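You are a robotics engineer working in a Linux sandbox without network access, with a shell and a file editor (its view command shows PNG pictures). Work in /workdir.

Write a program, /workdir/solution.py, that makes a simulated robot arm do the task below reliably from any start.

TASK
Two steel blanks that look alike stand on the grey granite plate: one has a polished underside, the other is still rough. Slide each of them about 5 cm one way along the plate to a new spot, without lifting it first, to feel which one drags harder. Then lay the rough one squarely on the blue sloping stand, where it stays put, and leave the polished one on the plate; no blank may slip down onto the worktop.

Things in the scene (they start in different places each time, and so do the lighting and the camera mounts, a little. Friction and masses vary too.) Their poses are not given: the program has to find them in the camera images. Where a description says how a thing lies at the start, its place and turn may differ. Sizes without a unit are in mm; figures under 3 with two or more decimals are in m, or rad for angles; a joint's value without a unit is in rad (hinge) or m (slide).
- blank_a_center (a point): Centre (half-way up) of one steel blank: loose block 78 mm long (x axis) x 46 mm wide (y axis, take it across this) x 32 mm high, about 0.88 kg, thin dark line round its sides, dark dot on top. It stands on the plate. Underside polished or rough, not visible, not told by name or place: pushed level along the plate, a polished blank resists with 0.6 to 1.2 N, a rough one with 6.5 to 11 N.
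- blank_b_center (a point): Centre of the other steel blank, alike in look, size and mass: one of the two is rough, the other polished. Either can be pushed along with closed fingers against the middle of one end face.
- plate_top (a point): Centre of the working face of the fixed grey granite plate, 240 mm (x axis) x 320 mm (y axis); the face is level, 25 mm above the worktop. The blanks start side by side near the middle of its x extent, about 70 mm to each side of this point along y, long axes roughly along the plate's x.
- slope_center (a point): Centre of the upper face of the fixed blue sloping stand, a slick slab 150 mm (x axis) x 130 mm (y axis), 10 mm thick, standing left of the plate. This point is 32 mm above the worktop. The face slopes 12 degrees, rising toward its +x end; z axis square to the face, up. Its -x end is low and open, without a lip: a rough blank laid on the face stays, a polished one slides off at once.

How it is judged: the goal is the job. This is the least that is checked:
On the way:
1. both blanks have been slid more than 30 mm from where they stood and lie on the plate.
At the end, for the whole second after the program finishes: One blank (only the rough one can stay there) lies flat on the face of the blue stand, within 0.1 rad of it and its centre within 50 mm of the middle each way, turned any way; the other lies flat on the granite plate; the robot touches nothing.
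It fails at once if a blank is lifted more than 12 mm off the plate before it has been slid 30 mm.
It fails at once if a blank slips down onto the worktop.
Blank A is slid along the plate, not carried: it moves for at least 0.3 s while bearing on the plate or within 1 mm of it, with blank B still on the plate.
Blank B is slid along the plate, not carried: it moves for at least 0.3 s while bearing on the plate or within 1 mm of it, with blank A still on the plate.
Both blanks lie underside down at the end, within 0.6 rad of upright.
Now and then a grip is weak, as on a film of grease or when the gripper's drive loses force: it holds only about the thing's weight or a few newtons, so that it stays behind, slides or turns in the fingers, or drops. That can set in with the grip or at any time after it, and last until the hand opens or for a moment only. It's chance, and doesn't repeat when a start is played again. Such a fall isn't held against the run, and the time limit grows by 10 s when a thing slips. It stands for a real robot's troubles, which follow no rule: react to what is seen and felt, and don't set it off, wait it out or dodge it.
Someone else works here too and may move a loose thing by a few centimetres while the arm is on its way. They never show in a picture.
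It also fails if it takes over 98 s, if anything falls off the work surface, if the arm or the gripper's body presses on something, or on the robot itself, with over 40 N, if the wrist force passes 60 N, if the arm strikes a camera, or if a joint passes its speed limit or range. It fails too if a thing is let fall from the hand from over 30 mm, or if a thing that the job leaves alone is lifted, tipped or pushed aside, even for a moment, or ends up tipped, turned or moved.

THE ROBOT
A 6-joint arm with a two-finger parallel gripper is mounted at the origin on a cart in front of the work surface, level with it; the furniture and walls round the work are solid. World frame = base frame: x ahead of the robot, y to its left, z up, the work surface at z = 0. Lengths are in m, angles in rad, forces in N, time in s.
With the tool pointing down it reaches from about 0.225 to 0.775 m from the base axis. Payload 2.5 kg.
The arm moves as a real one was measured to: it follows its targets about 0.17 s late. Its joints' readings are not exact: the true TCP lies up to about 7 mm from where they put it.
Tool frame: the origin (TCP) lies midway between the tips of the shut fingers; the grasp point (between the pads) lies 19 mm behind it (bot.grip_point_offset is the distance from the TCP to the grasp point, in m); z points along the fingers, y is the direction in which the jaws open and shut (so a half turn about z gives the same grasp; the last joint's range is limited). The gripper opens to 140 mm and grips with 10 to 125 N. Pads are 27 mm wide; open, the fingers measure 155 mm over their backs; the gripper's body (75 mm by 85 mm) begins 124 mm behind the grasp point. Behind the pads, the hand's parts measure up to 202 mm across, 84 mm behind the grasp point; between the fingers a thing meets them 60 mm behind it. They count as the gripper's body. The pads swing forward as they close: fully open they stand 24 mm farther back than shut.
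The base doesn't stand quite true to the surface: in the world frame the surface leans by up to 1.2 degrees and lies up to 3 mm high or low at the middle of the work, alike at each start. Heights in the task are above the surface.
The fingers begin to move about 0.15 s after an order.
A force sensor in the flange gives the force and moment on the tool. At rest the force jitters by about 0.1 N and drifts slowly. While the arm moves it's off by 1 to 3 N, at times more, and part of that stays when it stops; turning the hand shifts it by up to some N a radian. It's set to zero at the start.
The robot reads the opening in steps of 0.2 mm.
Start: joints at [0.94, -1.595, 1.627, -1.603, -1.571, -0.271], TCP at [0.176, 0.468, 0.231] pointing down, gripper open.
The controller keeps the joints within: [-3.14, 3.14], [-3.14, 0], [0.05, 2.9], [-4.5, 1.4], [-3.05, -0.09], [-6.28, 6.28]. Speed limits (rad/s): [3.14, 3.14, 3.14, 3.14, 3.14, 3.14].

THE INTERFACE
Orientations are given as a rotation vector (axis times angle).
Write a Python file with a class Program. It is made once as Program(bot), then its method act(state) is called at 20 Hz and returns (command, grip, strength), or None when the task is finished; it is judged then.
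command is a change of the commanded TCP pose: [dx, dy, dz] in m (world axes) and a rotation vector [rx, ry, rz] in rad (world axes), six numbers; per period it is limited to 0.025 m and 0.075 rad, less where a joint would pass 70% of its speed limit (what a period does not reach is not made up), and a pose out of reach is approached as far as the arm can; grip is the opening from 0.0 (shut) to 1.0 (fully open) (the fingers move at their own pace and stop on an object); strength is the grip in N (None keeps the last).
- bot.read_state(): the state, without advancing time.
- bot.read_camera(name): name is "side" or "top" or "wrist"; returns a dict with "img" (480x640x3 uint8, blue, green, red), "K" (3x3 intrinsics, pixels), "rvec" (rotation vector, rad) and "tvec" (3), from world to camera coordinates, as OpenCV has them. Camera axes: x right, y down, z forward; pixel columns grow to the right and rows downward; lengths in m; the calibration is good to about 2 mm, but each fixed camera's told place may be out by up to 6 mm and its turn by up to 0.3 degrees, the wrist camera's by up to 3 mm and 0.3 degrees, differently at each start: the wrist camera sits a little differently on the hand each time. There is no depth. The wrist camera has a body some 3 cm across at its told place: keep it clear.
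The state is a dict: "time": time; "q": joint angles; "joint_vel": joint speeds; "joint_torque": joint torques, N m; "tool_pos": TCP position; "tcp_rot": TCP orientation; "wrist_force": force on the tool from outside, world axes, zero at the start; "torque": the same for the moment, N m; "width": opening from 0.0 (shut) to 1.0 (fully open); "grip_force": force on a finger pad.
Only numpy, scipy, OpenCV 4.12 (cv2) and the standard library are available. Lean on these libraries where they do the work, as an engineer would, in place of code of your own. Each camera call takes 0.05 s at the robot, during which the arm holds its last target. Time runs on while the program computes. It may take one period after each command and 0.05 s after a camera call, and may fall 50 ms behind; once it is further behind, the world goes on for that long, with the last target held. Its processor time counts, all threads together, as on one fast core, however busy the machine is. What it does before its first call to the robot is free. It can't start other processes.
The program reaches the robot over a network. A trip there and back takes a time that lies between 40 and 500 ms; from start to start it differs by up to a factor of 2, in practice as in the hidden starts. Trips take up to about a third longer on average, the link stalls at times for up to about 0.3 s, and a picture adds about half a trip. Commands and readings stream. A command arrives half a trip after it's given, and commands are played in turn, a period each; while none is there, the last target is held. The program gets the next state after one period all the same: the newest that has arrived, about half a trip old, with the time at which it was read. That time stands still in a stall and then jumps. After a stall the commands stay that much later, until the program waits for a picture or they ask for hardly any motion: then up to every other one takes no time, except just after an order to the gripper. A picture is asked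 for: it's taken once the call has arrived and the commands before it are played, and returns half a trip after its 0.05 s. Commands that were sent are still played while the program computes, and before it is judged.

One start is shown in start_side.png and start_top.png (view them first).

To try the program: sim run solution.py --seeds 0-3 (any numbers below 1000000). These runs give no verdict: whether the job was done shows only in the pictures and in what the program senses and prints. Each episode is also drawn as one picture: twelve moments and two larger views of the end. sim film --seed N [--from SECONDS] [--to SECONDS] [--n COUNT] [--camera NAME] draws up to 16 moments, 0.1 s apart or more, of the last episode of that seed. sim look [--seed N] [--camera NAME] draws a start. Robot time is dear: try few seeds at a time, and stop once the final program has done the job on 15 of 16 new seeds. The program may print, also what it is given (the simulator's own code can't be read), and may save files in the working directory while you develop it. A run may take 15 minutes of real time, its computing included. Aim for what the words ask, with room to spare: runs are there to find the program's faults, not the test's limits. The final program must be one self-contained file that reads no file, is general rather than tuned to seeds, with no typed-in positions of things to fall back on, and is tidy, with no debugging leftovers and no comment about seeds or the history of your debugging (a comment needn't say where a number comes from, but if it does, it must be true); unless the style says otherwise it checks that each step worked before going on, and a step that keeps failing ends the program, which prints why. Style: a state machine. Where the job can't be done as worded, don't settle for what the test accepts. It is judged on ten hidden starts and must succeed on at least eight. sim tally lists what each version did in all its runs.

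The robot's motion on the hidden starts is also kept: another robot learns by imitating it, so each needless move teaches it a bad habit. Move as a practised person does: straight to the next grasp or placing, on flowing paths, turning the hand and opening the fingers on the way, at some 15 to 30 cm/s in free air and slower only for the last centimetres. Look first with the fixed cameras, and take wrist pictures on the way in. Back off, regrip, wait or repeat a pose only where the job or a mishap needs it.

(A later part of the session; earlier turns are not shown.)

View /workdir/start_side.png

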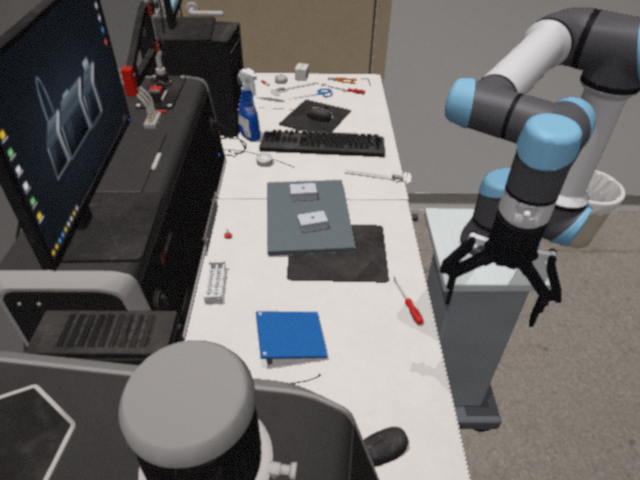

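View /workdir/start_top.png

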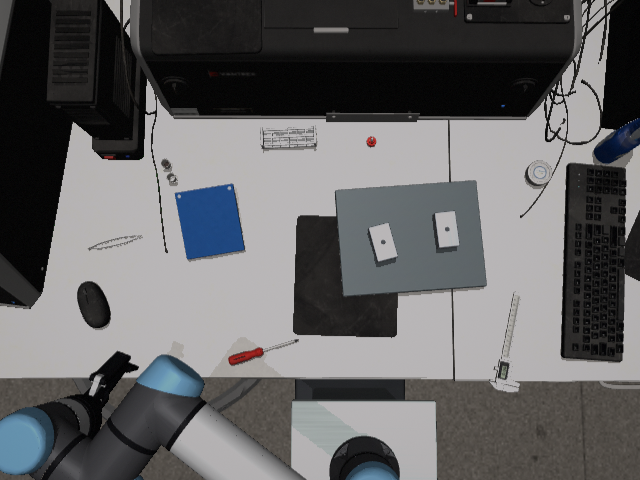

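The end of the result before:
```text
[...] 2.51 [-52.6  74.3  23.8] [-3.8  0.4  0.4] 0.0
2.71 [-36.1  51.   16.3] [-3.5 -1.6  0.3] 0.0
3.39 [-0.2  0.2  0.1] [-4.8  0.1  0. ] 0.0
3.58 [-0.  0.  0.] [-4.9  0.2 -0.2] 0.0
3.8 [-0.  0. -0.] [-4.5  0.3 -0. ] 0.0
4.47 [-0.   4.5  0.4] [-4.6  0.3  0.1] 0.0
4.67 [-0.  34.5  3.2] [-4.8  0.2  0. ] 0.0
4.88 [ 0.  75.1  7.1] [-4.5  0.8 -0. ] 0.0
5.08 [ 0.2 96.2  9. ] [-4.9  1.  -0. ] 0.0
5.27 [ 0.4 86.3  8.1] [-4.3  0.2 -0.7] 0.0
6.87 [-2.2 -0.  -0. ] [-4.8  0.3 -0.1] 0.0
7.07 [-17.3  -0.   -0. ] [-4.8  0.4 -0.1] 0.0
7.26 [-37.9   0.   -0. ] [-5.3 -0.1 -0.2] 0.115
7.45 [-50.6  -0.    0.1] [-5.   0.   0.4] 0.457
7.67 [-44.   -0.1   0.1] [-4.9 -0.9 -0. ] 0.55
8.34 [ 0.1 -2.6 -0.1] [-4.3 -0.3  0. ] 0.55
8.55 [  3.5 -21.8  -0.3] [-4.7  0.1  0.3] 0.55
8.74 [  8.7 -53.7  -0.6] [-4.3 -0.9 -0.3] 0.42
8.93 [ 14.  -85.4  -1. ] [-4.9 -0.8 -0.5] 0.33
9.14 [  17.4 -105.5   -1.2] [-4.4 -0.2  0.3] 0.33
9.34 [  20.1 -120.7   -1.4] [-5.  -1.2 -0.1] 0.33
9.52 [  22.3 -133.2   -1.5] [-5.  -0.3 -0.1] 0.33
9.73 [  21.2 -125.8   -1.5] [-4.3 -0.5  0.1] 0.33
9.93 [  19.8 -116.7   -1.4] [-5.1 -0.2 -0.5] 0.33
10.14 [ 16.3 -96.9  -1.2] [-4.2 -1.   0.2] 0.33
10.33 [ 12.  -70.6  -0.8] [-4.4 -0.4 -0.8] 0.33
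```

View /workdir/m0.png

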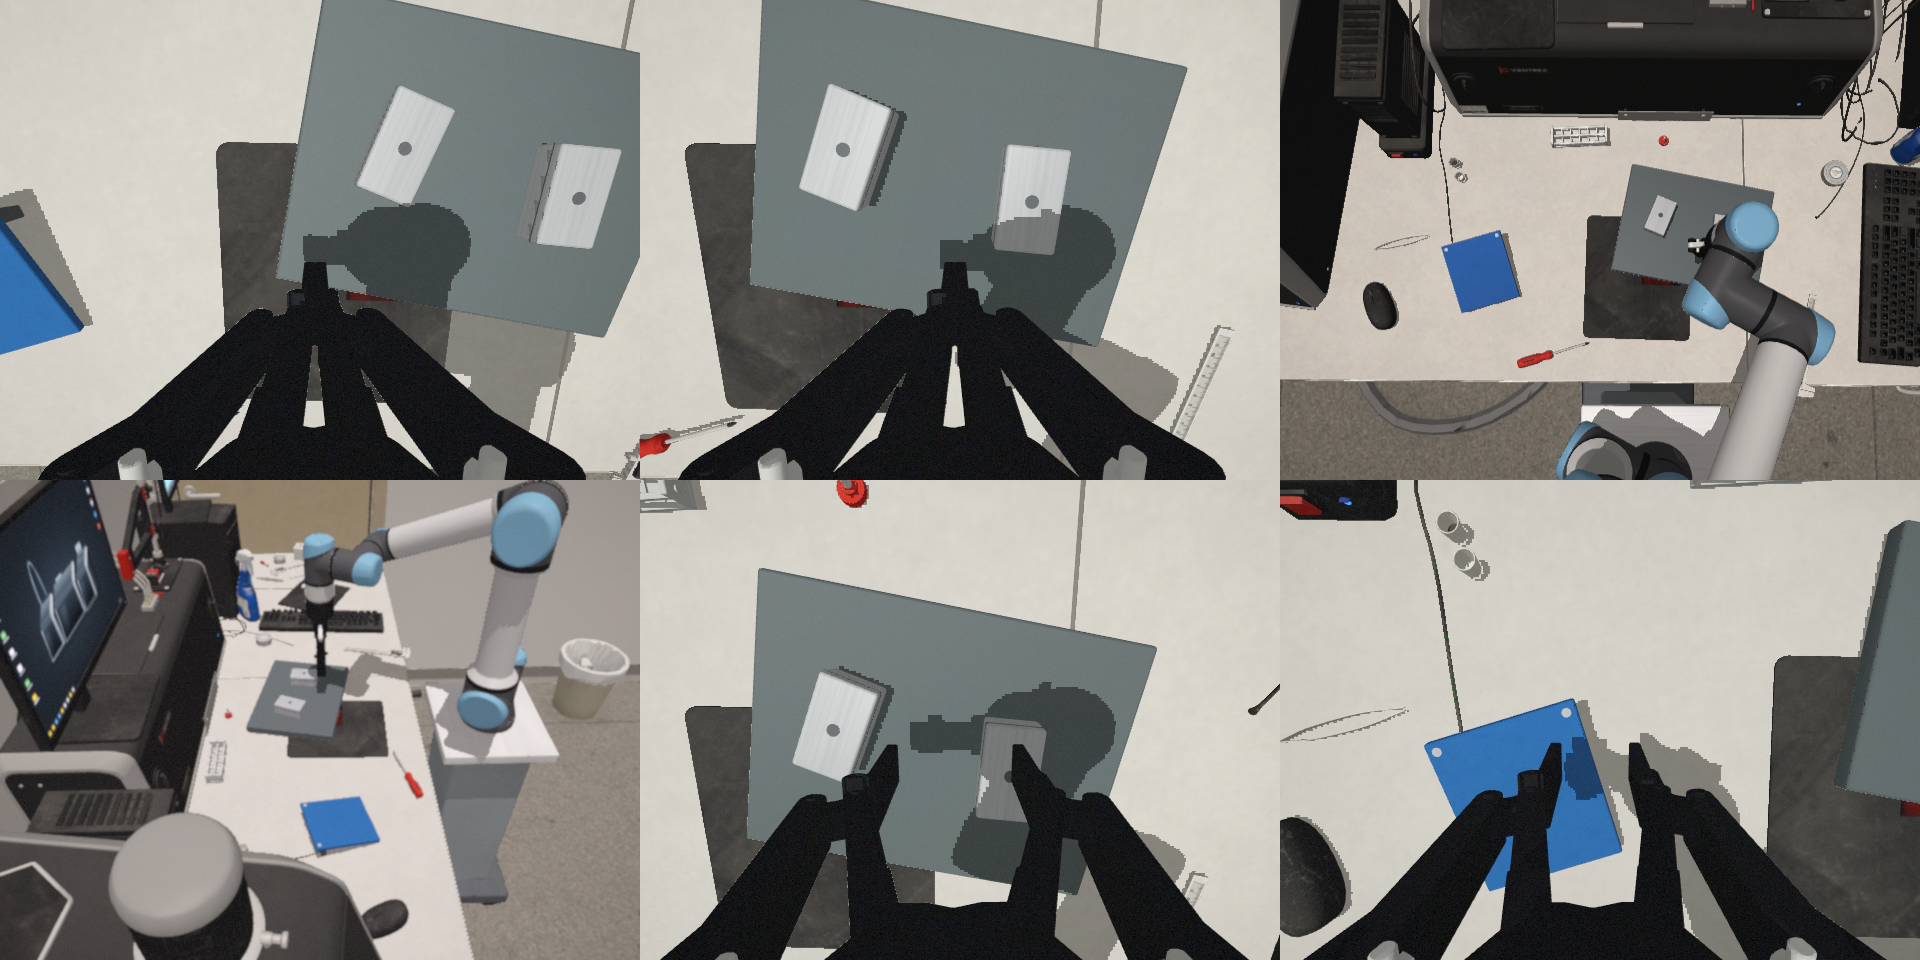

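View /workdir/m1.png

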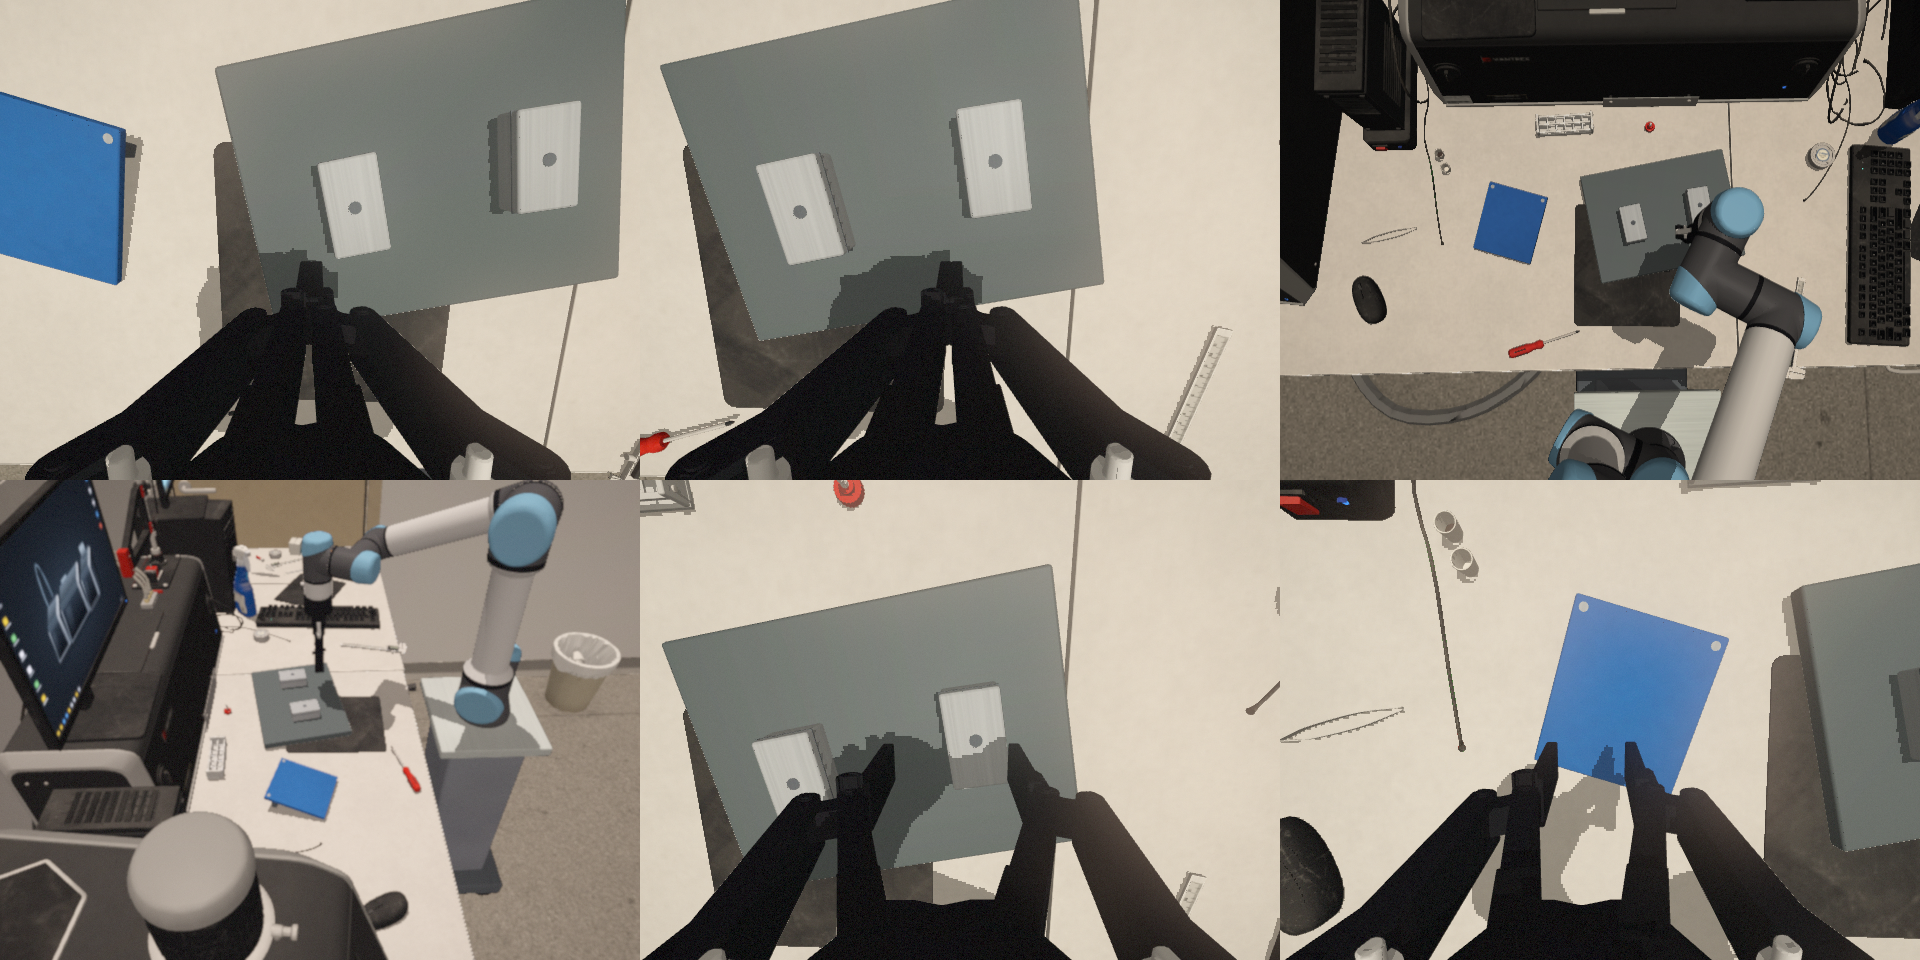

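```bash
cd /workdir; cat > part1.py <<'E'
"""Tell a rough steel blank from a polished one by sliding both, and lay the rough one on the stand.

The top camera finds the plate, the stand and the blanks; a wrist picture on the way in to each
push, grasp and placing corrects the target. Each blank is pushed with shut fingers and its drag is
read from the force sensor. Program is a state machine: each state is a generator that yields one
command per period and returns the next state.
"""
from dataclasses import dataclass
from enum import Enum, auto

import cv2
import numpy as np
from scipy.optimize import least_squares
from scipy.spatial.transform import Rotation

cv2.setNumThreads(1)

# Things (m, rad, N)
BLANK = np.array([0.078, 0.046])
BLANK_HEIGHT = 0.032
BLANK_WEIGHT = 8.6
PLATE = np.array([0.240, 0.320])
PLATE_HEIGHT = 0.025
STAND = np.array([0.150, 0.130])
STAND_HEIGHT = 0.032
STAND_SLOPE = np.radians(12)

# Robot
PERIOD = 0.05
FULL_OPENING = 0.140
PAD_WIDTH = 0.027
FINGER_THICKNESS = 0.010
REACH = (0.225, 0.775)

UP = np.array([0.0, 0.0, 1.0])
PIXEL = 0.001  # scale of rectified pictures


# ---------------------------------------------------------------- geometry

@dataclass
class Pose:
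    pos: np.ndarray
    rot: Rotation

    @staticmethod
    def level(pos, yaw=0.0):
        return Pose(np.array(pos, float), Rotation.from_rotvec(yaw * UP))

    def __mul__(self, other):
        return Pose(self.at(other.pos), self.rot * other.rot)

    def inv(self):
        return Pose(-self.rot.inv().apply(self.pos), self.rot.inv())

    def at(self, local):
        """Points of this frame, in the world."""
        return self.pos + self.rot.apply(local)

    def local(self, world):
        """Points of the world, in this frame."""
        return self.rot.inv().apply(world - self.pos)

    def moved(self, x=0.0, y=0.0, z=0.0, yaw=0.0):
        """This pose shifted and turned along its own axes."""
        return self * Pose.level([x, y, z], yaw)

    def axis(self, index):
        return self.rot.as_matrix()[:, index]

    @property
    def yaw(self):
        x = self.axis(0)
        return np.arctan2(x[1], x[0])

    def facing(self, direction):
        """This pose or its half turn, whichever has its x axis along the direction."""
        return self if self.axis(0) @ direction >= 0 else self.moved(yaw=np.pi)

    def covers(self, size, points, margin=0.0):
        """Whether points lie over the rectangle of this size, grown by the margin."""
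        return np.all(np.abs(self.local(points)[..., :2]) <= size / 2 + margin, axis=-1)


def outline(size, per_side):
    """Points along the sides of a centred rectangle, and their outward normals."""
    along = np.linspace(-0.85, 0.85, per_side)[:, None]
    normals = np.array([[1.0, 0, 0], [0, 1, 0], [-1, 0, 0], [0, -1, 0]])
    points = np.vstack([n + along * np.cross(UP, n) for n in normals])
    return points * np.append(size / 2, 0), np.repeat(normals, per_side, axis=0)


def distance(a, b):
    """Level distance between two poses."""
    return np.linalg.norm((a.pos - b.pos)[:2])


# ---------------------------------------------------------------- vision

DARK = 33  # grey level below which a pixel is taken for the gripper


class View:
    """A picture with its calibration."""

    def __init__(self, shot):
        self.img = shot["img"]
        self.K = np.asarray(shot["K"], float)
        self.camera = Pose(np.ravel(shot["tvec"]), Rotation.from_rotvec(np.ravel(shot["rvec"]))).inv()

    def project(self, points):
        pixels = self.camera.local(points) @ self.K.T
        return pixels[..., :2] / pixels[..., 2:]

    def hit(self, pixel, plane):
        """Where the ray of a pixel meets the x-y plane of a pose."""
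        ray = self.camera.rot.apply(np.linalg.solve(self.K, np.append(pixel, 1.0)))
        normal = plane.axis(2)
        return self.camera.pos + ray * ((plane.pos - self.camera.pos) @ normal) / (ray @ normal)

    def rectify(self, plane, size):
        """A square-on picture of a rectangle of the plane, and the pose of its first pixel."""
        corner = plane.moved(*(-np.asarray(size) / 2))
        seen = self.camera.inv() * corner
        warp = self.K @ np.column_stack([seen.axis(0) * PIXEL, seen.axis(1) * PIXEL, seen.pos])
        shape = tuple(int(side / PIXEL) for side in size)
        return cv2.warpPerspective(self.img, warp, shape, flags=cv2.INTER_LINEAR | cv2.WARP_INVERSE_MAP), corner


def sample(img, pixels):
    """Interpolated values at a 2-D array of pixel positions; zero outside the picture."""
    return cv2.remap(img, pixels.astype(np.float32), None, cv2.INTER_LINEAR)


def log_colour(img, blur):
    """Log of the colours: a shadow only adds a constant to it."""
    return cv2.log(cv2.GaussianBlur(img.astype(np.float32), (0, 0), blur) + 4)


def blueness(logs):
    return logs[..., 0] - logs[..., 2]


def greenness(logs):
    return logs[..., 1] - logs[..., 2]


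def find_rectangle(mask, corner, size):
    """The pose of the blob in a rectified mask that is shaped most like the rectangle, or None."""
    mask = cv2.morphologyEx(mask.astype(np.uint8), cv2.MORPH_OPEN, np.ones((7, 7), np.uint8))
    best, least = None, 0.03
    for contour in cv2.findContours(mask, cv2.RETR_EXTERNAL, cv2.CHAIN_APPROX_SIMPLE)[0]:
        centre, sides, angle = cv2.minAreaRect(contour)
        for order, turn in ((1, 0), (-1, 90)):
            misfit = np.abs(np.array(sides[::order]) * PIXEL - size).max()
            if misfit < least:
                least = misfit
                best = corner.moved(*np.array(centre) * PIXEL, yaw=np.radians(angle + turn))
    return best


def fit_face(view, guess, size, tint, spread):
    """Fit a rectangular face to the edges across which its tint falls; None if too few are seen.

    The spread says how far the guess may be out: three shifts and three turns, in world axes.
    """
    feature = tint(log_colour(view.img, 1.2))
    lit = cv2.erode((view.img.max(axis=2) > DARK).astype(np.float32), np.ones((5, 5), np.uint8))
    points, normals = outline(size, 40)
    spread = np.asarray(spread)

    def pose_of(x):
        return Pose(guess.pos + x[:3] * spread[:3], Rotation.from_rotvec(x[3:] * spread[3:]) * guess.rot)

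    x = np.zeros(6)
    for reach in (28, 8, 4):
        pose = pose_of(x)
        pixels = view.project(pose.at(points))
        across = view.project(pose.at(points + PIXEL * normals)) - pixels
        across /= np.linalg.norm(across, axis=1, keepdims=True)
        offsets = np.arange(-reach, reach + 0.1, 0.25)
        lines = pixels[:, None] + offsets[:, None] * across[:, None]
        shift = 1.5 * across[:, None]
        fall = sample(feature, lines - shift) - sample(feature, lines + shift)
        fall *= (sample(lit, lines - shift) > 0.99) & (sample(lit, lines + shift) > 0.99)
        peak = fall.max(axis=1)
        used = peak > max(0.03, 0.4 * np.percentile(peak, 80))
        if used.sum() < 30:
            return None
        edges = (pixels + offsets[fall.argmax(axis=1), None] * across)[used]

        def residuals(x):
            misses = ((view.project(pose_of(x).at(points[used])) - edges) * across[used]).sum(axis=1)
            return np.append(misses / (reach / 6), x)

        fit = least_squares(residuals, x, loss="cauchy", max_nfev=12)
        x = fit.x
    return pose_of(x) if np.sum(np.abs(fit.fun[:-6]) < 2) >= 30 else None


def find_fixtures(view):
    """Poses of the plate's face and the stand's face in the top picture (None if not found)."""
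    region = Pose.level([np.mean(REACH), 0, PLATE_HEIGHT])
    img, corner = view.rectify(region, (REACH[1] - REACH[0], 2 * REACH[1]))
    logs = log_colour(img, 1.5)
    grey = logs[::4, ::4, 1]
    logs -= np.median(logs[::4, ::4][grey > np.percentile(grey, 65)], axis=0)  # the worktop is white
    spread = [0.01, 0.01, 1e-4, 1e-4, 1e-4, 0.1]

    plate = find_rectangle((greenness(logs) > 0.07) & (blueness(logs) < 0.5) & (logs[..., 1] > -1.3), corner, PLATE)
    if plate is not None:
        plate = fit_face(view, plate.facing(plate.pos), PLATE, greenness, spread)

    stand = find_rectangle(blueness(logs) > 0.7, corner, STAND)
    if stand is not None:
        # Two white studs mark the corners of the high end.
        def studs(pose):
            face, _ = view.rectify(pose.moved(x=STAND[0] / 2 - 0.014), (0.014, STAND[1] - 0.014))
            return np.percentile(face[..., 2], 95)

        stand = max(stand, stand.moved(yaw=np.pi), key=studs)
        centre = view.hit(view.project(stand.pos), Pose.level(STAND_HEIGHT * UP))
        stand = Pose(centre, stand.rot * Rotation.from_euler("y", -STAND_SLOPE))
        stand = fit_face(view, stand, STAND, blueness, spread)
    return plate, stand


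def find_dots(logs):
    """Pixels of the dark dots in a rectified picture: brighter outside than inside, nearly all round."""
    grey = logs.mean(axis=2)
    padded = np.pad(grey, 8, mode="edge")
    rows, cols = grey.shape

    def shifted(radius, angle):
        u, v = (8 + round(radius * f(angle)) for f in (np.cos, np.sin))
        return padded[v:v + rows, u:u + cols]

    score = np.zeros_like(grey)
    angles = np.linspace(0, 2 * np.pi, 16, endpoint=False)
    for angle in angles:
        score += np.clip(shifted(8, angle) - shifted(3, angle), -0.1, 0.4) / (0.4 * len(angles))
    _, labels, _, centres = cv2.connectedComponentsWithStats((score > 0.62).astype(np.uint8))
    dots = []
    for label in range(1, len(centres)):
        v, u = np.nonzero(labels == label)
        weight = (score[v, u] - 0.6) ** 2
        dots.append(np.array([u @ weight, v @ weight]) / weight.sum())
    return dots


def find_blanks(view, support, size):
    """Blanks standing on a rectangle of the support's plane, as (share of outline seen, pose of underside)."""
    img, corner = view.rectify(support.moved(z=BLANK_HEIGHT), size)
    logs = log_colour(img, 0.7)
    points, normals = outline(BLANK / PIXEL, 16)
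    yaws = np.radians(np.arange(0, 180, 0.5))
    turns = np.exp(1j * yaws)[:, None]

    def ring(dot, offset):
        spots = turns * ((points + offset * normals) @ [1, 1j, 0])
        return sample(logs, dot + np.stack([spots.real, spots.imag], axis=-1))

    found = []
    for dot in find_dots(logs):
        inside = ring(dot, -2.5)
        step = inside - ring(dot, 1.5)
        contrast = np.abs(step.mean(axis=2)) + 3 * np.abs(greenness(step))
        score = (np.minimum(contrast / 0.35, 1) * (inside.max(axis=2) > np.log(DARK + 20))).mean(axis=1)
        best = score >= score.max() - 0.03
        yaw = np.angle(np.exp(2j * yaws[best]).sum()) / 2
        if score.max() > 0.4:
            found.append((score.max(), corner.moved(*dot * PIXEL, -BLANK_HEIGHT, yaw)))
    return sorted(found, key=lambda item: -item[0])
E
cat > t1.py <<'E'
from part1 import *
import pickle,glob,time
np.set_printoptions(precision=1,suppress=True)
def s(p): return None if p is None else f"{p.pos*1e3} {np.degrees(p.rot.as_euler('xyz'))}"
for f in sorted(glob.glob('data/start*')):
    d=pickle.load(open(f,'rb')); v=View(d['top']); t=time.process_time()
    pl,st=find_fixtures(v); b=find_blanks(v,pl,PLATE)
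    print(s(pl),s(st),[(round(float(q),2),s(p),pl.local(p.pos)*1e3) for q,p in b],time.process_time()-t)
for f in sorted(glob.glob('data/p2*')):
    pics,log=pickle.load(open(f,'rb')); v=View(pics[0]); pl,st=find_fixtures(v); print('\n',s(pl),s(st),[(s(p)) for q,p in find_blanks(v,pl,PLATE)])
    sp=[.01,.01,.01,.02,.02,.02]
    for p in pics[1:-1]:
        if p['name']!='wrist': continue
        v=View(p); t=time.process_time(); q=fit_face(v,pl,PLATE,greenness,sp);t1=time.process_time(); b=find_blanks(v,q,PLATE)
        print(s(q),[(round(float(q),2),s(p)) for q,p in b],round(t1-t,3),round(time.process_time()-t1,3))
    print('stand',s(fit_face(View(pics[-1]),st,STAND,blueness,sp)))
E
python3 t1.py
```

```text
[ 526.  -139.6   25. ] [-0.   0.   2.2] [520.3 324.4  32. ] [ -0.  -12.   -9.8] [(1.0, '[ 540. -218.   25.] [-0.   0.  -5.8]', array([ 11. , -78.9,   0. ])), (1.0, '[508.9 -71.8  25. ] [-0.   0.   2.4]', array([-14.6,  68.4,   0. ]))] 0.10503749000000007
[529.9 -80.9  25. ] [  0.    0.  -11.1] [438.6 377.9  32. ] [ -0.  -12.   16.4] [(1.0, '[ 521.7 -142.6   25. ] [ 0.   0.  -6.4]', array([  3.8, -62.1,  -0. ])), (1.0, '[559.4  -7.4  25. ] [  0.    0.  -22.6]', array([14.7, 77.9, -0. ]))] 0.087125656
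[ 555.4 -115.3   25. ] [-0.   0.  -9.3] [548.6 316.4  32. ] [ -0.  -12.   21.5] [(1.0, '[ 537.7 -180.3   25. ] [ -0.    0.  -19.6]', array([ -7., -67.,   0.])), (1.0, '[573.5 -42.5  25. ] [ -0.    0.  -17.6]', array([ 6.1, 74.7,  0. ]))] 0.09922857100000004
[524.5 -32.1  24.9] [ 0.   0.  10.3] [514.8 297.1  32. ] [ -0.  -12.  -17.2] [(1.0, '[ 542.9 -109.8   24.9] [0. 0. 8.]', array([  4.2, -79.8,   0. ])), (1.0, '[507.1  33.6  24.9] [ 0.  0. 11.]', array([-5.3, 67.6,  0. ]))] 0.10038058000000016

 [529.9 -80.9  25. ] [  0.    0.  -11.1] [438.6 377.9  32. ] [ -0.  -12.   16.4] ['[ 521.7 -142.6   25. ] [ 0.   0.  -6.4]', '[559.4  -7.4  25. ] [  0.    0.  -22.6]']
[530.2 -82.3  27.3] [ -0.6   0.5 -10.9] [(1.0, '[556.3  -8.4  26.4] [ -0.7   0.4 -22.4]'), (0.96, '[ 519.  -145.4   27.9] [-0.5  0.6 -6.2]')] 0.023 0.023
[530.1 -82.3  27.3] [ -0.7   0.4 -10.9] [(1.0, '[556.3  -8.4  26.3] [ -0.7   0.2 -22.4]'), (0.96, '[ 518.9 -145.4   28. ] [-0.6  0.4 -6.1]'), (0.49, '[463.4  55.1  26.4] [  -0.4   -0.7 -100.6]'), (0.45, '[484.7  65.9  26.1] [ -0.7   0.3 -12.9]')] 0.021 0.02
[528.4 -83.1  27.6] [ -0.7  -0.2 -10.9] [(1.0, '[555.7  -7.4  26.6] [ -0.7  -0.4 -22.4]'), (0.98, '[ 518.4 -144.2   28.3] [-0.7 -0.2 -6.1]')] 0.022 0.032
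[528.1 -83.7  27.3] [ -0.1  -0.3 -10.8] [(1.0, '[555.1  -7.3  27.2] [ -0.1  -0.3 -24.3]'), (0.58, '[563.5 -85.4  27.5] [  0.3  -0.1 -98.3]')] 0.022 0.032
stand [433.7 380.9  29.6] [ -0.3 -11.8  17. ]

 [524.5 -32.1  24.9] [ 0.   0.  10.3] [514.8 297.1  32. ] [ -0.  -12.  -17.2] ['[ 542.9 -109.8   24.9] [0. 0. 8.]', '[507.1  33.6  24.9] [ 0.  0. 11.]']
[531.7 -37.8  26.5] [-1.3 -0.3 10.6] [(1.0, '[ 548.7 -117.9   28.4] [-1.3 -0.3  8.6]'), (1.0, '[511.8  27.5  25. ] [-1.3 -0.3 11.6]')] 0.027 0.023
[531.8 -37.8  26.5] [-1.3 -0.3 10.6] [(1.0, '[ 548.7 -117.8   28.4] [-1.3 -0.4  8.6]'), (1.0, '[511.7  27.6  24.9] [-1.3 -0.3 11.3]')] 0.024 0.022
[531.3 -38.9  25.8] [-0.6  0.3 10.6] [(1.0, '[ 547.5 -116.7   26.6] [-0.6  0.3  8.6]'), (1.0, '[510.6  29.   25.2] [-0.6  0.3 11.6]')] 0.023 0.027
[530.7 -38.6  25.7] [-0.6  0.1 10.5] [(0.85, '[ 546.5 -116.2   26.6] [-0.6  0.1  7.5]'), (0.66, '[509.9  29.3  24.9] [-0.6  0.1 10. ]')] 0.023 0.024
stand [520.  295.3  29.5] [  0.  -12.4 -16.5]
```

```bash
cd /workdir; python3 - <<'E'
s=open('part1.py').read()
s=s.replace('''    for dot in find_dots(logs):
        inside''','''    for dot in find_dots(logs):
        if img[round(dot[1]), round(dot[0])].max() <= DARK:
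            continue
        inside''').replace("if score.max() > 0.4:","if score.max() > 0.5:")
open('part1.py','w').write(s)
E
cat > part2.py <<'E'


# ---------------------------------------------------------------- motion

FREE_SPEED = 0.27
NEAR_SPEED = 0.12
ACCELERATION = 0.7
TURN_RADIUS = 0.2  # m of path that one radian of turn counts for
FLIP = Rotation.from_euler("x", np.pi)  # a hand pose is the tool's pose with its z axis up


@dataclass
class Leg:
    """One stretch of a path. The corner at its end is rounded off over the blend distance."""
    to: Pose
    speed: float = FREE_SPEED
    blend: float = 0.02


def to_vector(pose):
    angles = pose.rot.as_euler("xyz")
    angles[2] = (angles[2] + 0.75 * np.pi) % (2 * np.pi) - 0.75 * np.pi  # never winds the wrist up
    return np.append(pose.pos, TURN_RADIUS * angles)


def plan_path(start, legs):
    """Hand poses, one per period, along a smooth path from rest to rest."""
    corners = [to_vector(start)] + [to_vector(leg.to) for leg in legs]
    lengths = np.linalg.norm(np.diff(corners, axis=0), axis=1) + 1e-9
    headings = np.diff(corners, axis=0) / lengths[:, None]
    points, limits = [corners[0]], [0.0]

    def extend(middle, end, speed):
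        begin = points[-1]
        span = np.linalg.norm(middle - begin) + np.linalg.norm(end - middle)
        if span > 1e-5:
            u = np.linspace(0, 1, int(span / 0.0005) + 3)[1:, None]
            points.extend((1 - u) ** 2 * begin + 2 * u * (1 - u) * middle + u ** 2 * end)
            limits.extend([speed] * len(u))

    for i, leg in enumerate(legs):
        blend = min(leg.blend, 0.5 * lengths[i], 0.5 * lengths[i + 1]) if i + 1 < len(legs) else 0.0
        straight_end = corners[i + 1] - blend * headings[i]
        extend((points[-1] + straight_end) / 2, straight_end, leg.speed)
        if blend:
            extend(corners[i + 1], corners[i + 1] + blend * headings[i + 1], max(leg.speed, legs[i + 1].speed))
    if len(points) < 3:
        return []

    points, speeds = np.array(points), np.array(limits)
    steps = np.linalg.norm(np.diff(points, axis=0), axis=1)
    bends = np.linalg.norm(np.diff(np.diff(points, axis=0) / steps[:, None], axis=0), axis=1) / steps[1:]
    speeds[1:-1] = np.minimum(speeds[1:-1], np.sqrt(1.5 * ACCELERATION / (bends + 1e-9)))
    speeds[-1] = 0.0
    ramp = 2 * ACCELERATION * np.append(0, np.cumsum(steps))
    squares = np.minimum.accumulate(speeds ** 2 - ramp) + ramp
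    squares = np.minimum.accumulate((squares + ramp)[::-1])[::-1] - ramp
    speeds = np.sqrt(np.maximum(squares, 0))
    times = np.append(0, np.cumsum(2 * steps / (speeds[1:] + speeds[:-1])))
    ticks = np.linspace(0, times[-1], int(np.ceil(times[-1] / PERIOD)) + 1)[1:]
    path = np.column_stack([np.interp(ticks, times, column) for column in points.T])
    return [Pose(v[:3], Rotation.from_euler("xyz", v[3:] / TURN_RADIUS)) for v in path]


# ---------------------------------------------------------------- the job

HOVER = BLANK_HEIGHT + 0.025  # fingertips over a blank's underside, for travel and pictures
PUSH_HEIGHT = 0.012
PUSH_RUN_UP = 0.016
PUSH_SPEED = 0.045
SLIDE = 0.050
LEAST_SLIDE = 0.036
EDGE_MARGIN = 0.033  # a slide ends with the blank's centre at least this far inside the plate
ROUGH_DRAG = 3.8  # between the drags of the two finishes
CLEAR_DIFFERENCE = 3.0
GRASP_HEIGHT = 0.009
JAW_CLEARANCE = 0.019
GRIP_STRENGTH = 50.0
CARRY_CLEARANCE = 0.025
TOUCH_RANGE = 0.003
TOUCH_SPEED = 0.005
TOUCH_FORCE = 3.5
BUMP_FORCE = 22.0
MAX_TRIES = 4
WRIST_SPREAD = [0.01, 0.01, 0.01, 0.01, 0.01, 0.02]


class State(Enum):
    SURVEY = auto()
    AIM_PUSH = auto()
    PUSH = auto()
    DECIDE = auto()
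    AIM_GRASP = auto()
    GRASP = auto()
    CARRY = auto()
    LAY_DOWN = auto()
    CHECK = auto()
    SEARCH = auto()
    DONE = auto()


class GiveUp(Exception):
    """The job can't go on; the message says why."""


@dataclass
class Blank:
    name: str
    pose: Pose  # middle of the underside
    origin: Pose
    drag: float = None


class Program:
    def __init__(self, bot):
        self.bot = bot
        self.sensed = bot.read_state()
        self.hand = self.sensed_hand()  # as commanded
        self.opening = FULL_OPENING
        self.plate = self.stand = None
        self.blanks = []
        self.blank = None  # the one being worked on
        self.exit_legs = []  # the way clear of the last contact, with which the next path begins
        self.stroke = None  # start pose and length of the planned push
        self.grasp_pose = self.grasp_width = None
        self.in_hand = self.in_camera = None  # the held blank's pose in those frames
        self.touch_range = TOUCH_RANGE
        self.setbacks = {}
        self.commands = self.run()

    def act(self, state):
        self.sensed = state
        return next(self.commands, None)

    def run(self):
        handlers = {
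            State.SURVEY: self.survey, State.AIM_PUSH: self.aim_push, State.PUSH: self.push,
            State.DECIDE: self.decide, State.AIM_GRASP: self.aim_grasp, State.GRASP: self.grasp,
            State.CARRY: self.carry, State.LAY_DOWN: self.lay_down, State.CHECK: self.check,
            State.SEARCH: self.search,
        }
        state = State.SURVEY
        try:
            while state is not State.DONE:
                state = yield from handlers[state]()
            self.say("done: the rough blank lies on the stand")
        except GiveUp as reason:
            self.say(f"giving up in {state.name}: {reason}")

    def say(self, text):
        print(f"{self.sensed['time']:5.1f} s  {text}")

    def setback(self, reason, next_state):
        """Count a failed step and go on with the next state, unless it keeps failing."""
        self.setbacks[reason] = self.setbacks.get(reason, 0) + 1
        if self.setbacks[reason] >= MAX_TRIES:
            raise GiveUp(f"{reason}, {MAX_TRIES} times")
        self.say(f"{reason}; going to {next_state.name}")
        return next_state

    # ---- sensing

    def sensed_hand(self):
        return Pose(np.array(self.sensed["tool_pos"]), Rotation.from_rotvec(self.sensed["tcp_rot"]) * FLIP)

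    @property
    def force(self):
        return np.array(self.sensed["wrist_force"])

    @property
    def width(self):
        return self.sensed["width"] * FULL_OPENING

    @property
    def other(self):
        return next(blank for blank in self.blanks if blank is not self.blank)

    def holding(self):
        return abs(self.width - self.grasp_width) < 0.008

    def look(self, camera="wrist"):
        view = View(self.bot.read_camera(camera))
        self.sensed = self.bot.read_state()
        return view

    def refit(self, view, pose, size, tint):
        """The fixture's pose as this wrist picture has it, or as before if that isn't credible."""
        fit = fit_face(view, pose, size, tint, WRIST_SPREAD)
        if fit is None or np.linalg.norm(fit.pos - pose.pos) > 0.03 or (fit.rot * pose.rot.inv()).magnitude() > 0.07:
            self.say("outline not fitted; keeping the earlier estimate")
            return pose
        return fit

    def blanks_anywhere(self, view):
        """Poses of the upright blanks in a picture, be they on the plate, the stand or the worktop."""
        worktop = self.plate.moved(z=-PLATE_HEIGHT)
        worktop = Pose(view.hit(view.K[:2, 2], worktop), worktop.rot)
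        found = find_blanks(view, self.plate, PLATE) + find_blanks(view, self.stand, STAND)
        found += [(score, pose) for score, pose in find_blanks(view, worktop, (0.4, 0.5))
                  if not self.plate.covers(PLATE, pose.pos) and not self.stand.covers(STAND, pose.pos)]
        poses = []
        for _, pose in sorted(found, key=lambda item: -item[0]):
            if all(distance(pose, better) > BLANK[1] - 0.006 for better in poses):
                poses.append(pose)
        return poses

    def track(self, poses, reach=0.06):
        """Move each blank's record to the nearest pose seen; returns whether the present one was seen."""
        seen = False
        for blank in self.blanks:
            own = [pose for pose in poses if min(self.blanks, key=lambda b: distance(b.pose, pose)) is blank]
            nearest = min(own, key=lambda pose: distance(pose, blank.pose), default=None)
            if nearest is not None and distance(nearest, blank.pose) < reach:
                if distance(nearest, blank.pose) > 0.018:
                    self.say(f"the {blank.name} blank is {1e3 * distance(nearest, blank.pose):.0f} mm from its expected place")
                blank.pose = nearest
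                seen |= blank is self.blank
        return seen

    def track_on_plate(self, view):
        return self.track([pose for _, pose in find_blanks(view, self.plate, PLATE)])

    # ---- moving

    def command(self, pose):
        step = np.append(pose.pos - self.hand.pos, (pose.rot * self.hand.rot.inv()).as_rotvec())
        self.hand = pose
        return step, self.opening / FULL_OPENING, GRIP_STRENGTH

    def wait(self, seconds, until=lambda: False):
        for _ in range(round(seconds / PERIOD)):
            if until():
                break
            yield self.command(self.hand)

    def travel(self, *legs, stop=lambda: False):
        """Follow the legs; returns False if the stop condition or a bump ended the move early."""
        legs, self.exit_legs = self.exit_legs + list(legs), []
        resting_force = self.force
        for pose in plan_path(self.hand, legs):
            if np.linalg.norm(self.force - resting_force) > BUMP_FORCE:
                self.say("bumped into something")
                yield from self.relieve()
                self.exit_legs = [Leg(Pose(self.hand.pos + 0.04 * UP, self.hand.rot), NEAR_SPEED)]
                return False
            if stop():
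                return False
            yield self.command(pose)
        return True

    def relieve(self):
        """Take back the part of the commands that ran ahead of a contact."""
        start, contact = self.hand, self.sensed_hand()
        periods = int(np.linalg.norm(contact.pos - start.pos) / 0.015) + 1
        for pos in np.linspace(start.pos, contact.pos, periods + 1)[1:]:
            yield self.command(Pose(pos, start.rot))

    # ---- planning

    def plan_stroke(self):
        """Start pose and length of a push along the blank: away from the robot, if the plate has room."""
        outward = self.blank.pose.facing(self.blank.pose.pos)
        strokes = []
        for heading in (outward, outward.moved(yaw=np.pi)):
            length = SLIDE
            while distance(heading.moved(x=length), self.blank.origin) < LEAST_SLIDE + 0.004 and length < 1.5 * SLIDE:
                length += 0.002
            end = heading.moved(x=length)
            room = np.min(PLATE / 2 - np.abs(self.plate.local(end.pos)[:2]))
            strokes.append((min(room, EDGE_MARGIN), heading, length))
        _, heading, length = max(strokes, key=lambda stroke: stroke[0])
        self.stroke = heading.moved(x=-(BLANK[0] + PAD_WIDTH) / 2, z=PUSH_HEIGHT), length

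    def plan_grasp(self):
        """Take the blank across its width, or across its length if the fingers have no room beside it."""
        obstacles = [(self.plate, PLATE), (self.stand, STAND), (self.other.pose.moved(z=BLANK_HEIGHT), BLANK)]
        pose = self.blank.pose
        for turn, width in ((0, BLANK[1]), (np.pi / 2, BLANK[0])):
            hand = pose.moved(z=GRASP_HEIGHT, yaw=turn).facing(pose.pos)
            for clearance in (JAW_CLEARANCE, JAW_CLEARANCE / 2):
                back = width / 2 + clearance + FINGER_THICKNESS
                tips = hand.at([[x * PAD_WIDTH / 2, y * back, 0] for x in (-1, 0, 1) for y in (-1, 1)])
                if not any((face.covers(size, tips, 0.003) & (face.local(tips)[:, 2] < 0.003)).any()
                           for face, size in obstacles):
                    self.grasp_pose, self.grasp_width = hand, width
                    self.opening = width + 2 * clearance
                    return
        raise GiveUp("no room for the fingers beside the rough blank")

    def laying_pose(self):
        """The hand's pose with the held blank lying square in the middle of the stand."""
        poses = [self.stand.moved(yaw=turn) * self.in_hand.inv() for turn in (0, np.pi)]
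        return min(poses, key=lambda pose: abs(to_vector(pose)[5] - to_vector(self.hand)[5]))

    # ---- states

    def survey(self):
        """Find everything with the top camera."""
        view = self.look("top")
        self.plate, self.stand = find_fixtures(view)
        poses = [] if self.plate is None else [pose for _, pose in find_blanks(view, self.plate, PLATE)[:2]]
        if self.stand is None or len(poses) < 2:
            yield from self.wait(0.2)
            return self.setback("plate, stand or blanks not found", State.SURVEY)
        poses.sort(key=lambda pose: -pose.pos[1])
        self.blanks = [Blank(name, pose, pose) for name, pose in zip(("left", "right"), poses)]
        self.blank = min(self.blanks, key=lambda blank: distance(blank.pose, self.hand))
        return State.AIM_PUSH

    def aim_push(self):
        """Bring the shut fingers over the start of the push, and look."""
        self.opening = 0.0
        self.plan_stroke()
        if not (yield from self.travel(Leg(self.stroke[0].moved(x=-PUSH_RUN_UP, z=HOVER - PUSH_HEIGHT)))):
            return self.setback("way to the push blocked", State.AIM_PUSH)
        view = self.look()
        self.plate = self.refit(view, self.plate, PLATE, greenness)
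        if not self.track_on_plate(view):
            return self.setback("blank to push not seen", State.SEARCH)
        self.plan_stroke()
        return State.PUSH

    def push(self):
        """Slide the blank; its drag is the force against the push, less that during the run-up."""
        contact, length = self.stroke
        stood = self.blank.pose
        run_up = contact.moved(x=-PUSH_RUN_UP)
        readings = []  # advance past the contact pose, force against the push

        def record():
            advance, _, height = contact.local(self.sensed["tool_pos"])
            if height < 0.02:
                readings.append((advance, -self.force @ contact.axis(0)))
            return False

        legs = [Leg(run_up, NEAR_SPEED, 0.008), Leg(contact.moved(x=length), PUSH_SPEED)]
        above = run_up.moved(z=HOVER - PUSH_HEIGHT)
        if np.linalg.norm(to_vector(above) - to_vector(self.hand)) > 0.004:
            legs.insert(0, Leg(above.moved(z=-0.012), blend=0.012))
        if not (yield from self.travel(*legs, stop=record)):
            return self.setback("push blocked", State.AIM_PUSH)
        yield from self.wait(1.0, until=lambda: record() or bool(readings) and readings[-1][0] > 0.6 * length)

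        self.blank.pose = expected = stood.facing(contact.axis(0)).moved(x=length)
        seen = self.track_on_plate(self.look())
        self.exit_legs = [Leg(self.hand.moved(x=-0.010, z=0.003), NEAR_SPEED, 0.005),
                          Leg(self.hand.moved(x=-0.014, z=HOVER - PUSH_HEIGHT))]
        if not seen:
            return self.setback("pushed blank not seen", State.SEARCH)
        slid = distance(self.blank.pose, stood)
        free = [force for advance, force in readings if advance < -0.006]
        sliding = [force for advance, force in readings if advance > 0.012]
        if slid < LEAST_SLIDE or distance(self.blank.pose, expected) > 0.015 or not free or not sliding:
            return self.setback("the blank didn't slide with the fingers", State.AIM_PUSH)
        self.blank.drag = np.median(sliding) - np.median(free[-6:])
        self.say(f"slid the {self.blank.name} blank {1e3 * slid:.0f} mm, drag {self.blank.drag:.1f} N")
        return State.DECIDE

    def decide(self):
        """Feel the other blank, or, with both drags known, pick the rough one."""
        yield from ()
        if self.other.drag is None:
            self.blank = self.other
            return State.AIM_PUSH
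        polished, rough = sorted(self.blanks, key=lambda blank: blank.drag)
        if rough.drag - polished.drag < CLEAR_DIFFERENCE:
            self.blank = rough if rough.drag + polished.drag < 2 * ROUGH_DRAG else polished
            self.blank.drag = self.other.drag = None
            return self.setback("the drags are too alike", State.AIM_PUSH)
        self.blank = rough
        self.say(f"the {rough.name} blank is the rough one")
        return State.AIM_GRASP

    def aim_grasp(self):
        """Open the hand on the way to the rough blank, and look from just short of it."""
        self.plan_grasp()
        if not (yield from self.travel(Leg(self.grasp_pose.moved(x=-0.025, z=HOVER - GRASP_HEIGHT)))):
            return self.setback("way to the grasp blocked", State.AIM_GRASP)
        view = self.look()
        if self.plate.covers(PLATE, self.blank.pose.pos):
            self.plate = self.refit(view, self.plate, PLATE, greenness)
            seen = self.track_on_plate(view)
        else:
            seen = self.track(self.blanks_anywhere(view))
        if not seen:
            return self.setback("rough blank not seen", State.SEARCH)
        self.plan_grasp()
        return State.GRASP

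    def grasp(self):
        """Go down round the blank, close, and note how it sits in the hand."""
        grasp, opening = self.grasp_pose, self.opening
        if not (yield from self.travel(Leg(grasp.moved(z=HOVER - GRASP_HEIGHT - 0.010), NEAR_SPEED, 0.015),
                                       Leg(grasp.moved(z=0.010), NEAR_SPEED), Leg(grasp, 0.06))):
            return self.setback("grasp blocked", State.AIM_GRASP)
        self.opening = 0.0
        yield from self.wait(0.4)
        view = self.look()
        yield from self.wait(1.0, until=lambda: self.holding() and self.sensed["grip_force"] > GRIP_STRENGTH / 2)
        if not self.holding() or self.sensed["grip_force"] < GRIP_STRENGTH / 2:
            yield from self.release(opening)
            return self.setback("no firm grip", State.AIM_GRASP)
        self.track([pose for _, pose in find_blanks(view, self.blank.pose, (0.09, 0.09))])
        self.in_hand = grasp.inv() * self.blank.pose
        self.in_camera = view.camera.inv() * self.blank.pose
        return State.CARRY

    def release(self, opening):
        """Open the fingers; the next path will begin by rising clear of the blank."""
        self.opening = opening
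        yield from self.wait(0.3)
        yield from self.wait(1.0, until=lambda: self.width > self.grasp_width + 0.004)
        self.exit_legs = [Leg(self.hand.moved(z=HOVER - GRASP_HEIGHT))]

    def carry(self):
        """Carry the blank low to a point over the stand, tilting it on the way, and look."""
        start, goal = self.hand, self.laying_pose().moved(z=CARRY_CLEARANCE)
        height = max(start.pos[2], self.plate.pos[2] + GRASP_HEIGHT) + CARRY_CLEARANCE
        way = np.linspace(start.pos, goal.pos, 30)
        crosses = np.linalg.norm((way - self.other.pose.pos)[:, :2], axis=1).min() < BLANK[0] + 0.02
        if crosses:
            height = max(height, self.other.pose.pos[2] + BLANK_HEIGHT + GRASP_HEIGHT + CARRY_CLEARANCE)
        legs = [Leg(Pose(np.append(start.pos[:2], height), start.rot), NEAR_SPEED, 0.025), Leg(goal)]
        if height > goal.pos[2]:
            legs.insert(1, Leg(Pose(np.append(way[22, :2], height), goal.rot), blend=0.05))

        def lost():
            if self.holding():
                self.blank.pose = self.sensed_hand() * self.in_hand
            return not self.holding()

        arrived = yield from self.travel(*legs, stop=lost)
        if not self.holding():
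            return self.setback("the blank slipped from the hand", State.SEARCH)
        if not arrived:
            return self.setback("way to the stand blocked", State.CARRY)
        view = self.look()
        self.stand = self.refit(view, self.stand, STAND, blueness)
        expected = view.camera * self.in_camera
        seated = any(distance(pose, expected) < 0.0015 for _, pose in find_blanks(view, expected, (0.11, 0.11)))
        self.touch_range = TOUCH_RANGE if seated else CARRY_CLEARANCE - 0.003
        if not seated:
            self.say("the blank may have shifted in the fingers; feeling for the stand from higher up")
        return State.LAY_DOWN

    def lay_down(self):
        """Lower the blank until the stand takes its weight, and let go."""
        goal = self.laying_pose()
        normal = goal.axis(2)
        loads = [self.force @ normal]

        def touching():
            loads.append(self.force @ normal)
            return min(loads[-2:]) - np.median(loads[:8]) > TOUCH_FORCE

        no_touch = yield from self.travel(Leg(goal.moved(z=self.touch_range), NEAR_SPEED, 0.001),
                                          Leg(goal.moved(z=-0.010), TOUCH_SPEED),
                                          stop=lambda: touching() or not self.holding())
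        self.blank.pose = self.sensed_hand() * self.in_hand
        if no_touch:
            return self.setback("the stand wasn't felt", State.CARRY)
        self.say(f"touched {1e3 * goal.local(self.sensed['tool_pos'])[2]:+.1f} mm from the expected height")
        if not self.holding():
            return self.setback("the blank slipped from the hand", State.SEARCH)
        self.opening = self.grasp_width + 2 * JAW_CLEARANCE
        yield from self.relieve()
        yield from self.release(self.opening)
        return State.CHECK

    def well_laid(self):
        """Whether the rough blank was last seen square and near the middle of the stand."""
        pose = self.stand.inv() * self.blank.pose.facing(self.stand.axis(0))
        return np.abs(pose.pos[:2]).max() < 0.025 and pose.rot.magnitude() < 0.15

    def check(self):
        """Rise from the stand and see that the blank stays."""
        yield from self.travel()
        seen = self.track([pose for _, pose in find_blanks(self.look(), self.stand, STAND)])
        if not seen or not self.well_laid():
            return self.setback("the blank doesn't lie well on the stand", State.SEARCH)
        x, y, _ = 1e3 * self.stand.local(self.blank.pose.pos)
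        self.say(f"the blank lies {x:+.0f}, {y:+.0f} mm from the middle of the stand")
        return State.DONE

    def search(self):
        """Look for a lost blank from higher up, with the hand open, and take up the job again."""
        self.opening = FULL_OPENING
        tries = sum(self.setbacks.values())
        spot = Pose.level(np.append(self.blank.pose.pos[:2], 0.13), self.plate.yaw)
        if not self.exit_legs:
            self.exit_legs = [Leg(Pose(self.hand.pos + 0.02 * UP, self.hand.rot))]
        yield from self.travel(Leg(spot.moved(x=-0.05 - 0.02 * (tries % 2))))
        poses = self.blanks_anywhere(self.look())
        other = min(poses, key=lambda pose: distance(pose, self.other.pose), default=None)
        if other is not None and distance(other, self.other.pose) < 0.035:
            self.other.pose = other
            poses = [pose for pose in poses if pose is not other]
        if not poses:
            return self.setback("no upright blank found", State.SEARCH)
        self.blank.pose = poses[0]
        if self.blank.drag is None:
            return State.AIM_PUSH
        return State.DONE if self.well_laid() else State.AIM_GRASP
E
cat > devtail.py <<'E'

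import pickle, time as _t
_Base = Program
class _Bot:
    def __init__(s,b,o): s.b=b; s.o=o
    def read_state(s): return s.b.read_state()
    def read_camera(s,n):
        c=s.b.read_camera(n); s.o.pics.append(dict(c,name=n,t=s.b.read_state()['time'],plate=getattr(s.o,'plate',None) and (s.o.plate.pos,s.o.plate.rot.as_rotvec()),stand=getattr(s.o,'stand',None) and (s.o.stand.pos,s.o.stand.rot.as_rotvec()))); return c
class Program(_Base):
    def __init__(s,bot):
        s.pics=[]; s.log=[]; s.fn='data/run_%d.pkl'%(_t.time_ns()//1000000%10**9); print(s.fn)
        super().__init__(_Bot(bot,s))
    def act(s,st):
        r=super().act(st)
        s.log.append((st,s.hand.pos.copy(),s.opening))
        if r is None or len(s.log)%100==0: pickle.dump((s.pics,s.log),open(s.fn,'wb'))
        return r
E
cat part1.py part2.py > solution.py; cat solution.py devtail.py > dev.py
python3 - <<'E'
from solution import *
a=Pose.level([.5,0,.08]);
p=plan_path(a,[Leg(a.moved(z=-.045),.12,.008),Leg(a.moved(x=.066,z=-.045),.045)]); print(np.round(np.linalg.norm(np.diff([q.pos for q in p],axis=0),axis=1)*20,3))
p=plan_path(a,[Leg(a.moved(z=-.022),.12,.001),Leg(a.moved(z=-.035),.005)]); print(np.round([q.pos[2]*1e3 for q in p],1))
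E
sim run dev.py --seeds 0-1
```

```text
[0.051 0.085 0.114 0.118 0.118 0.118 0.118 0.095 0.077 0.074 0.047 0.044
 0.044 0.044 0.044 0.044 0.044 0.044 0.044 0.044 0.044 0.044 0.044 0.044
 0.044 0.044 0.044 0.044 0.044 0.044 0.044 0.044 0.044 0.044 0.044 0.042
 0.017]
[79.1 76.6 72.3 66.6 61.6 58.3 56.8 56.4 56.1 55.9 55.6 55.4 55.1 54.9
 54.6 54.4 54.1 53.9 53.7 53.4 53.2 52.9 52.7 52.4 52.2 51.9 51.7 51.4
 51.2 50.9 50.7 50.5 50.2 50.  49.7 49.5 49.2 49.  48.7 48.5 48.2 48.
 47.7 47.5 47.2 47.  46.8 46.5 46.3 46.  45.8 45.5 45.4 45.2 45.1 45. ]
seed 0: ran (44.78 s, 0.42 s of it while the program computed)
  peaks (forces smoothed over 0.04 s; joint_speed as a share of its limit): {'wrist_N': 4.94, 'joint_speed': 0.45}
  printed:
    data/run_218088097.pkl
      5.8 s  slid the left blank 40 mm, drag 3.0 N
      9.9 s  slid the right blank 41 mm, drag 0.7 N
      9.9 s  the drags are too alike; going to AIM_PUSH
     16.1 s  slid the left blank 67 mm, drag 2.6 N
     20.8 s  slid the right blank 67 mm, drag 1.0 N
     20.8 s  the drags are too alike; going to AIM_PUSH
     27.6 s  slid the left blank 61 mm, drag 2.9 N
     32.5 s  slid the right blank 63 mm, drag 0.5 N
     32.5 s  the drags are too alike; going to AIM_PUSH
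     38.7 s  slid the left blank 66 mm, drag 2.8 N
     43.3 s  slid the right blank 67 mm, drag 0.9 N
     43.3 s  giving up in DECIDE: the drags are too alike, 4 times
seed 1: ran (42.37 s, 0.12 s of it while the program computed)
  peaks (forces smoothed over 0.04 s; joint_speed as a share of its limit): {'wrist_N': 4.69, 'joint_speed': 0.43}
  printed:
    data/run_218088101.pkl
      5.8 s  slid the left blank 41 mm, drag 3.3 N
     10.0 s  slid the right blank 41 mm, drag 0.5 N
     10.0 s  the drags are too alike; going to AIM_PUSH
     16.7 s  slid the left blank 67 mm, drag 2.3 N
     21.6 s  slid the right blank 68 mm, drag 0.7 N
     21.6 s  the drags are too alike; going to AIM_PUSH
     28.0 s  slid the left blank 55 mm, drag 3.2 N
     32.5 s  slid the right blank 55 mm, drag 0.7 N
     32.5 s  the drags are too alike; going to AIM_PUSH
     36.6 s  slid the left blank 41 mm, drag 2.8 N
     40.9 s  slid the right blank 43 mm, drag 0.4 N
     40.9 s  giving up in DECIDE: the drags are too alike, 4 times
seed 0 drawn, picture: /workdir/pics/film_8_0.png
seed 1 drawn, picture: /workdir/pics/film_8_1.png
2 run
```

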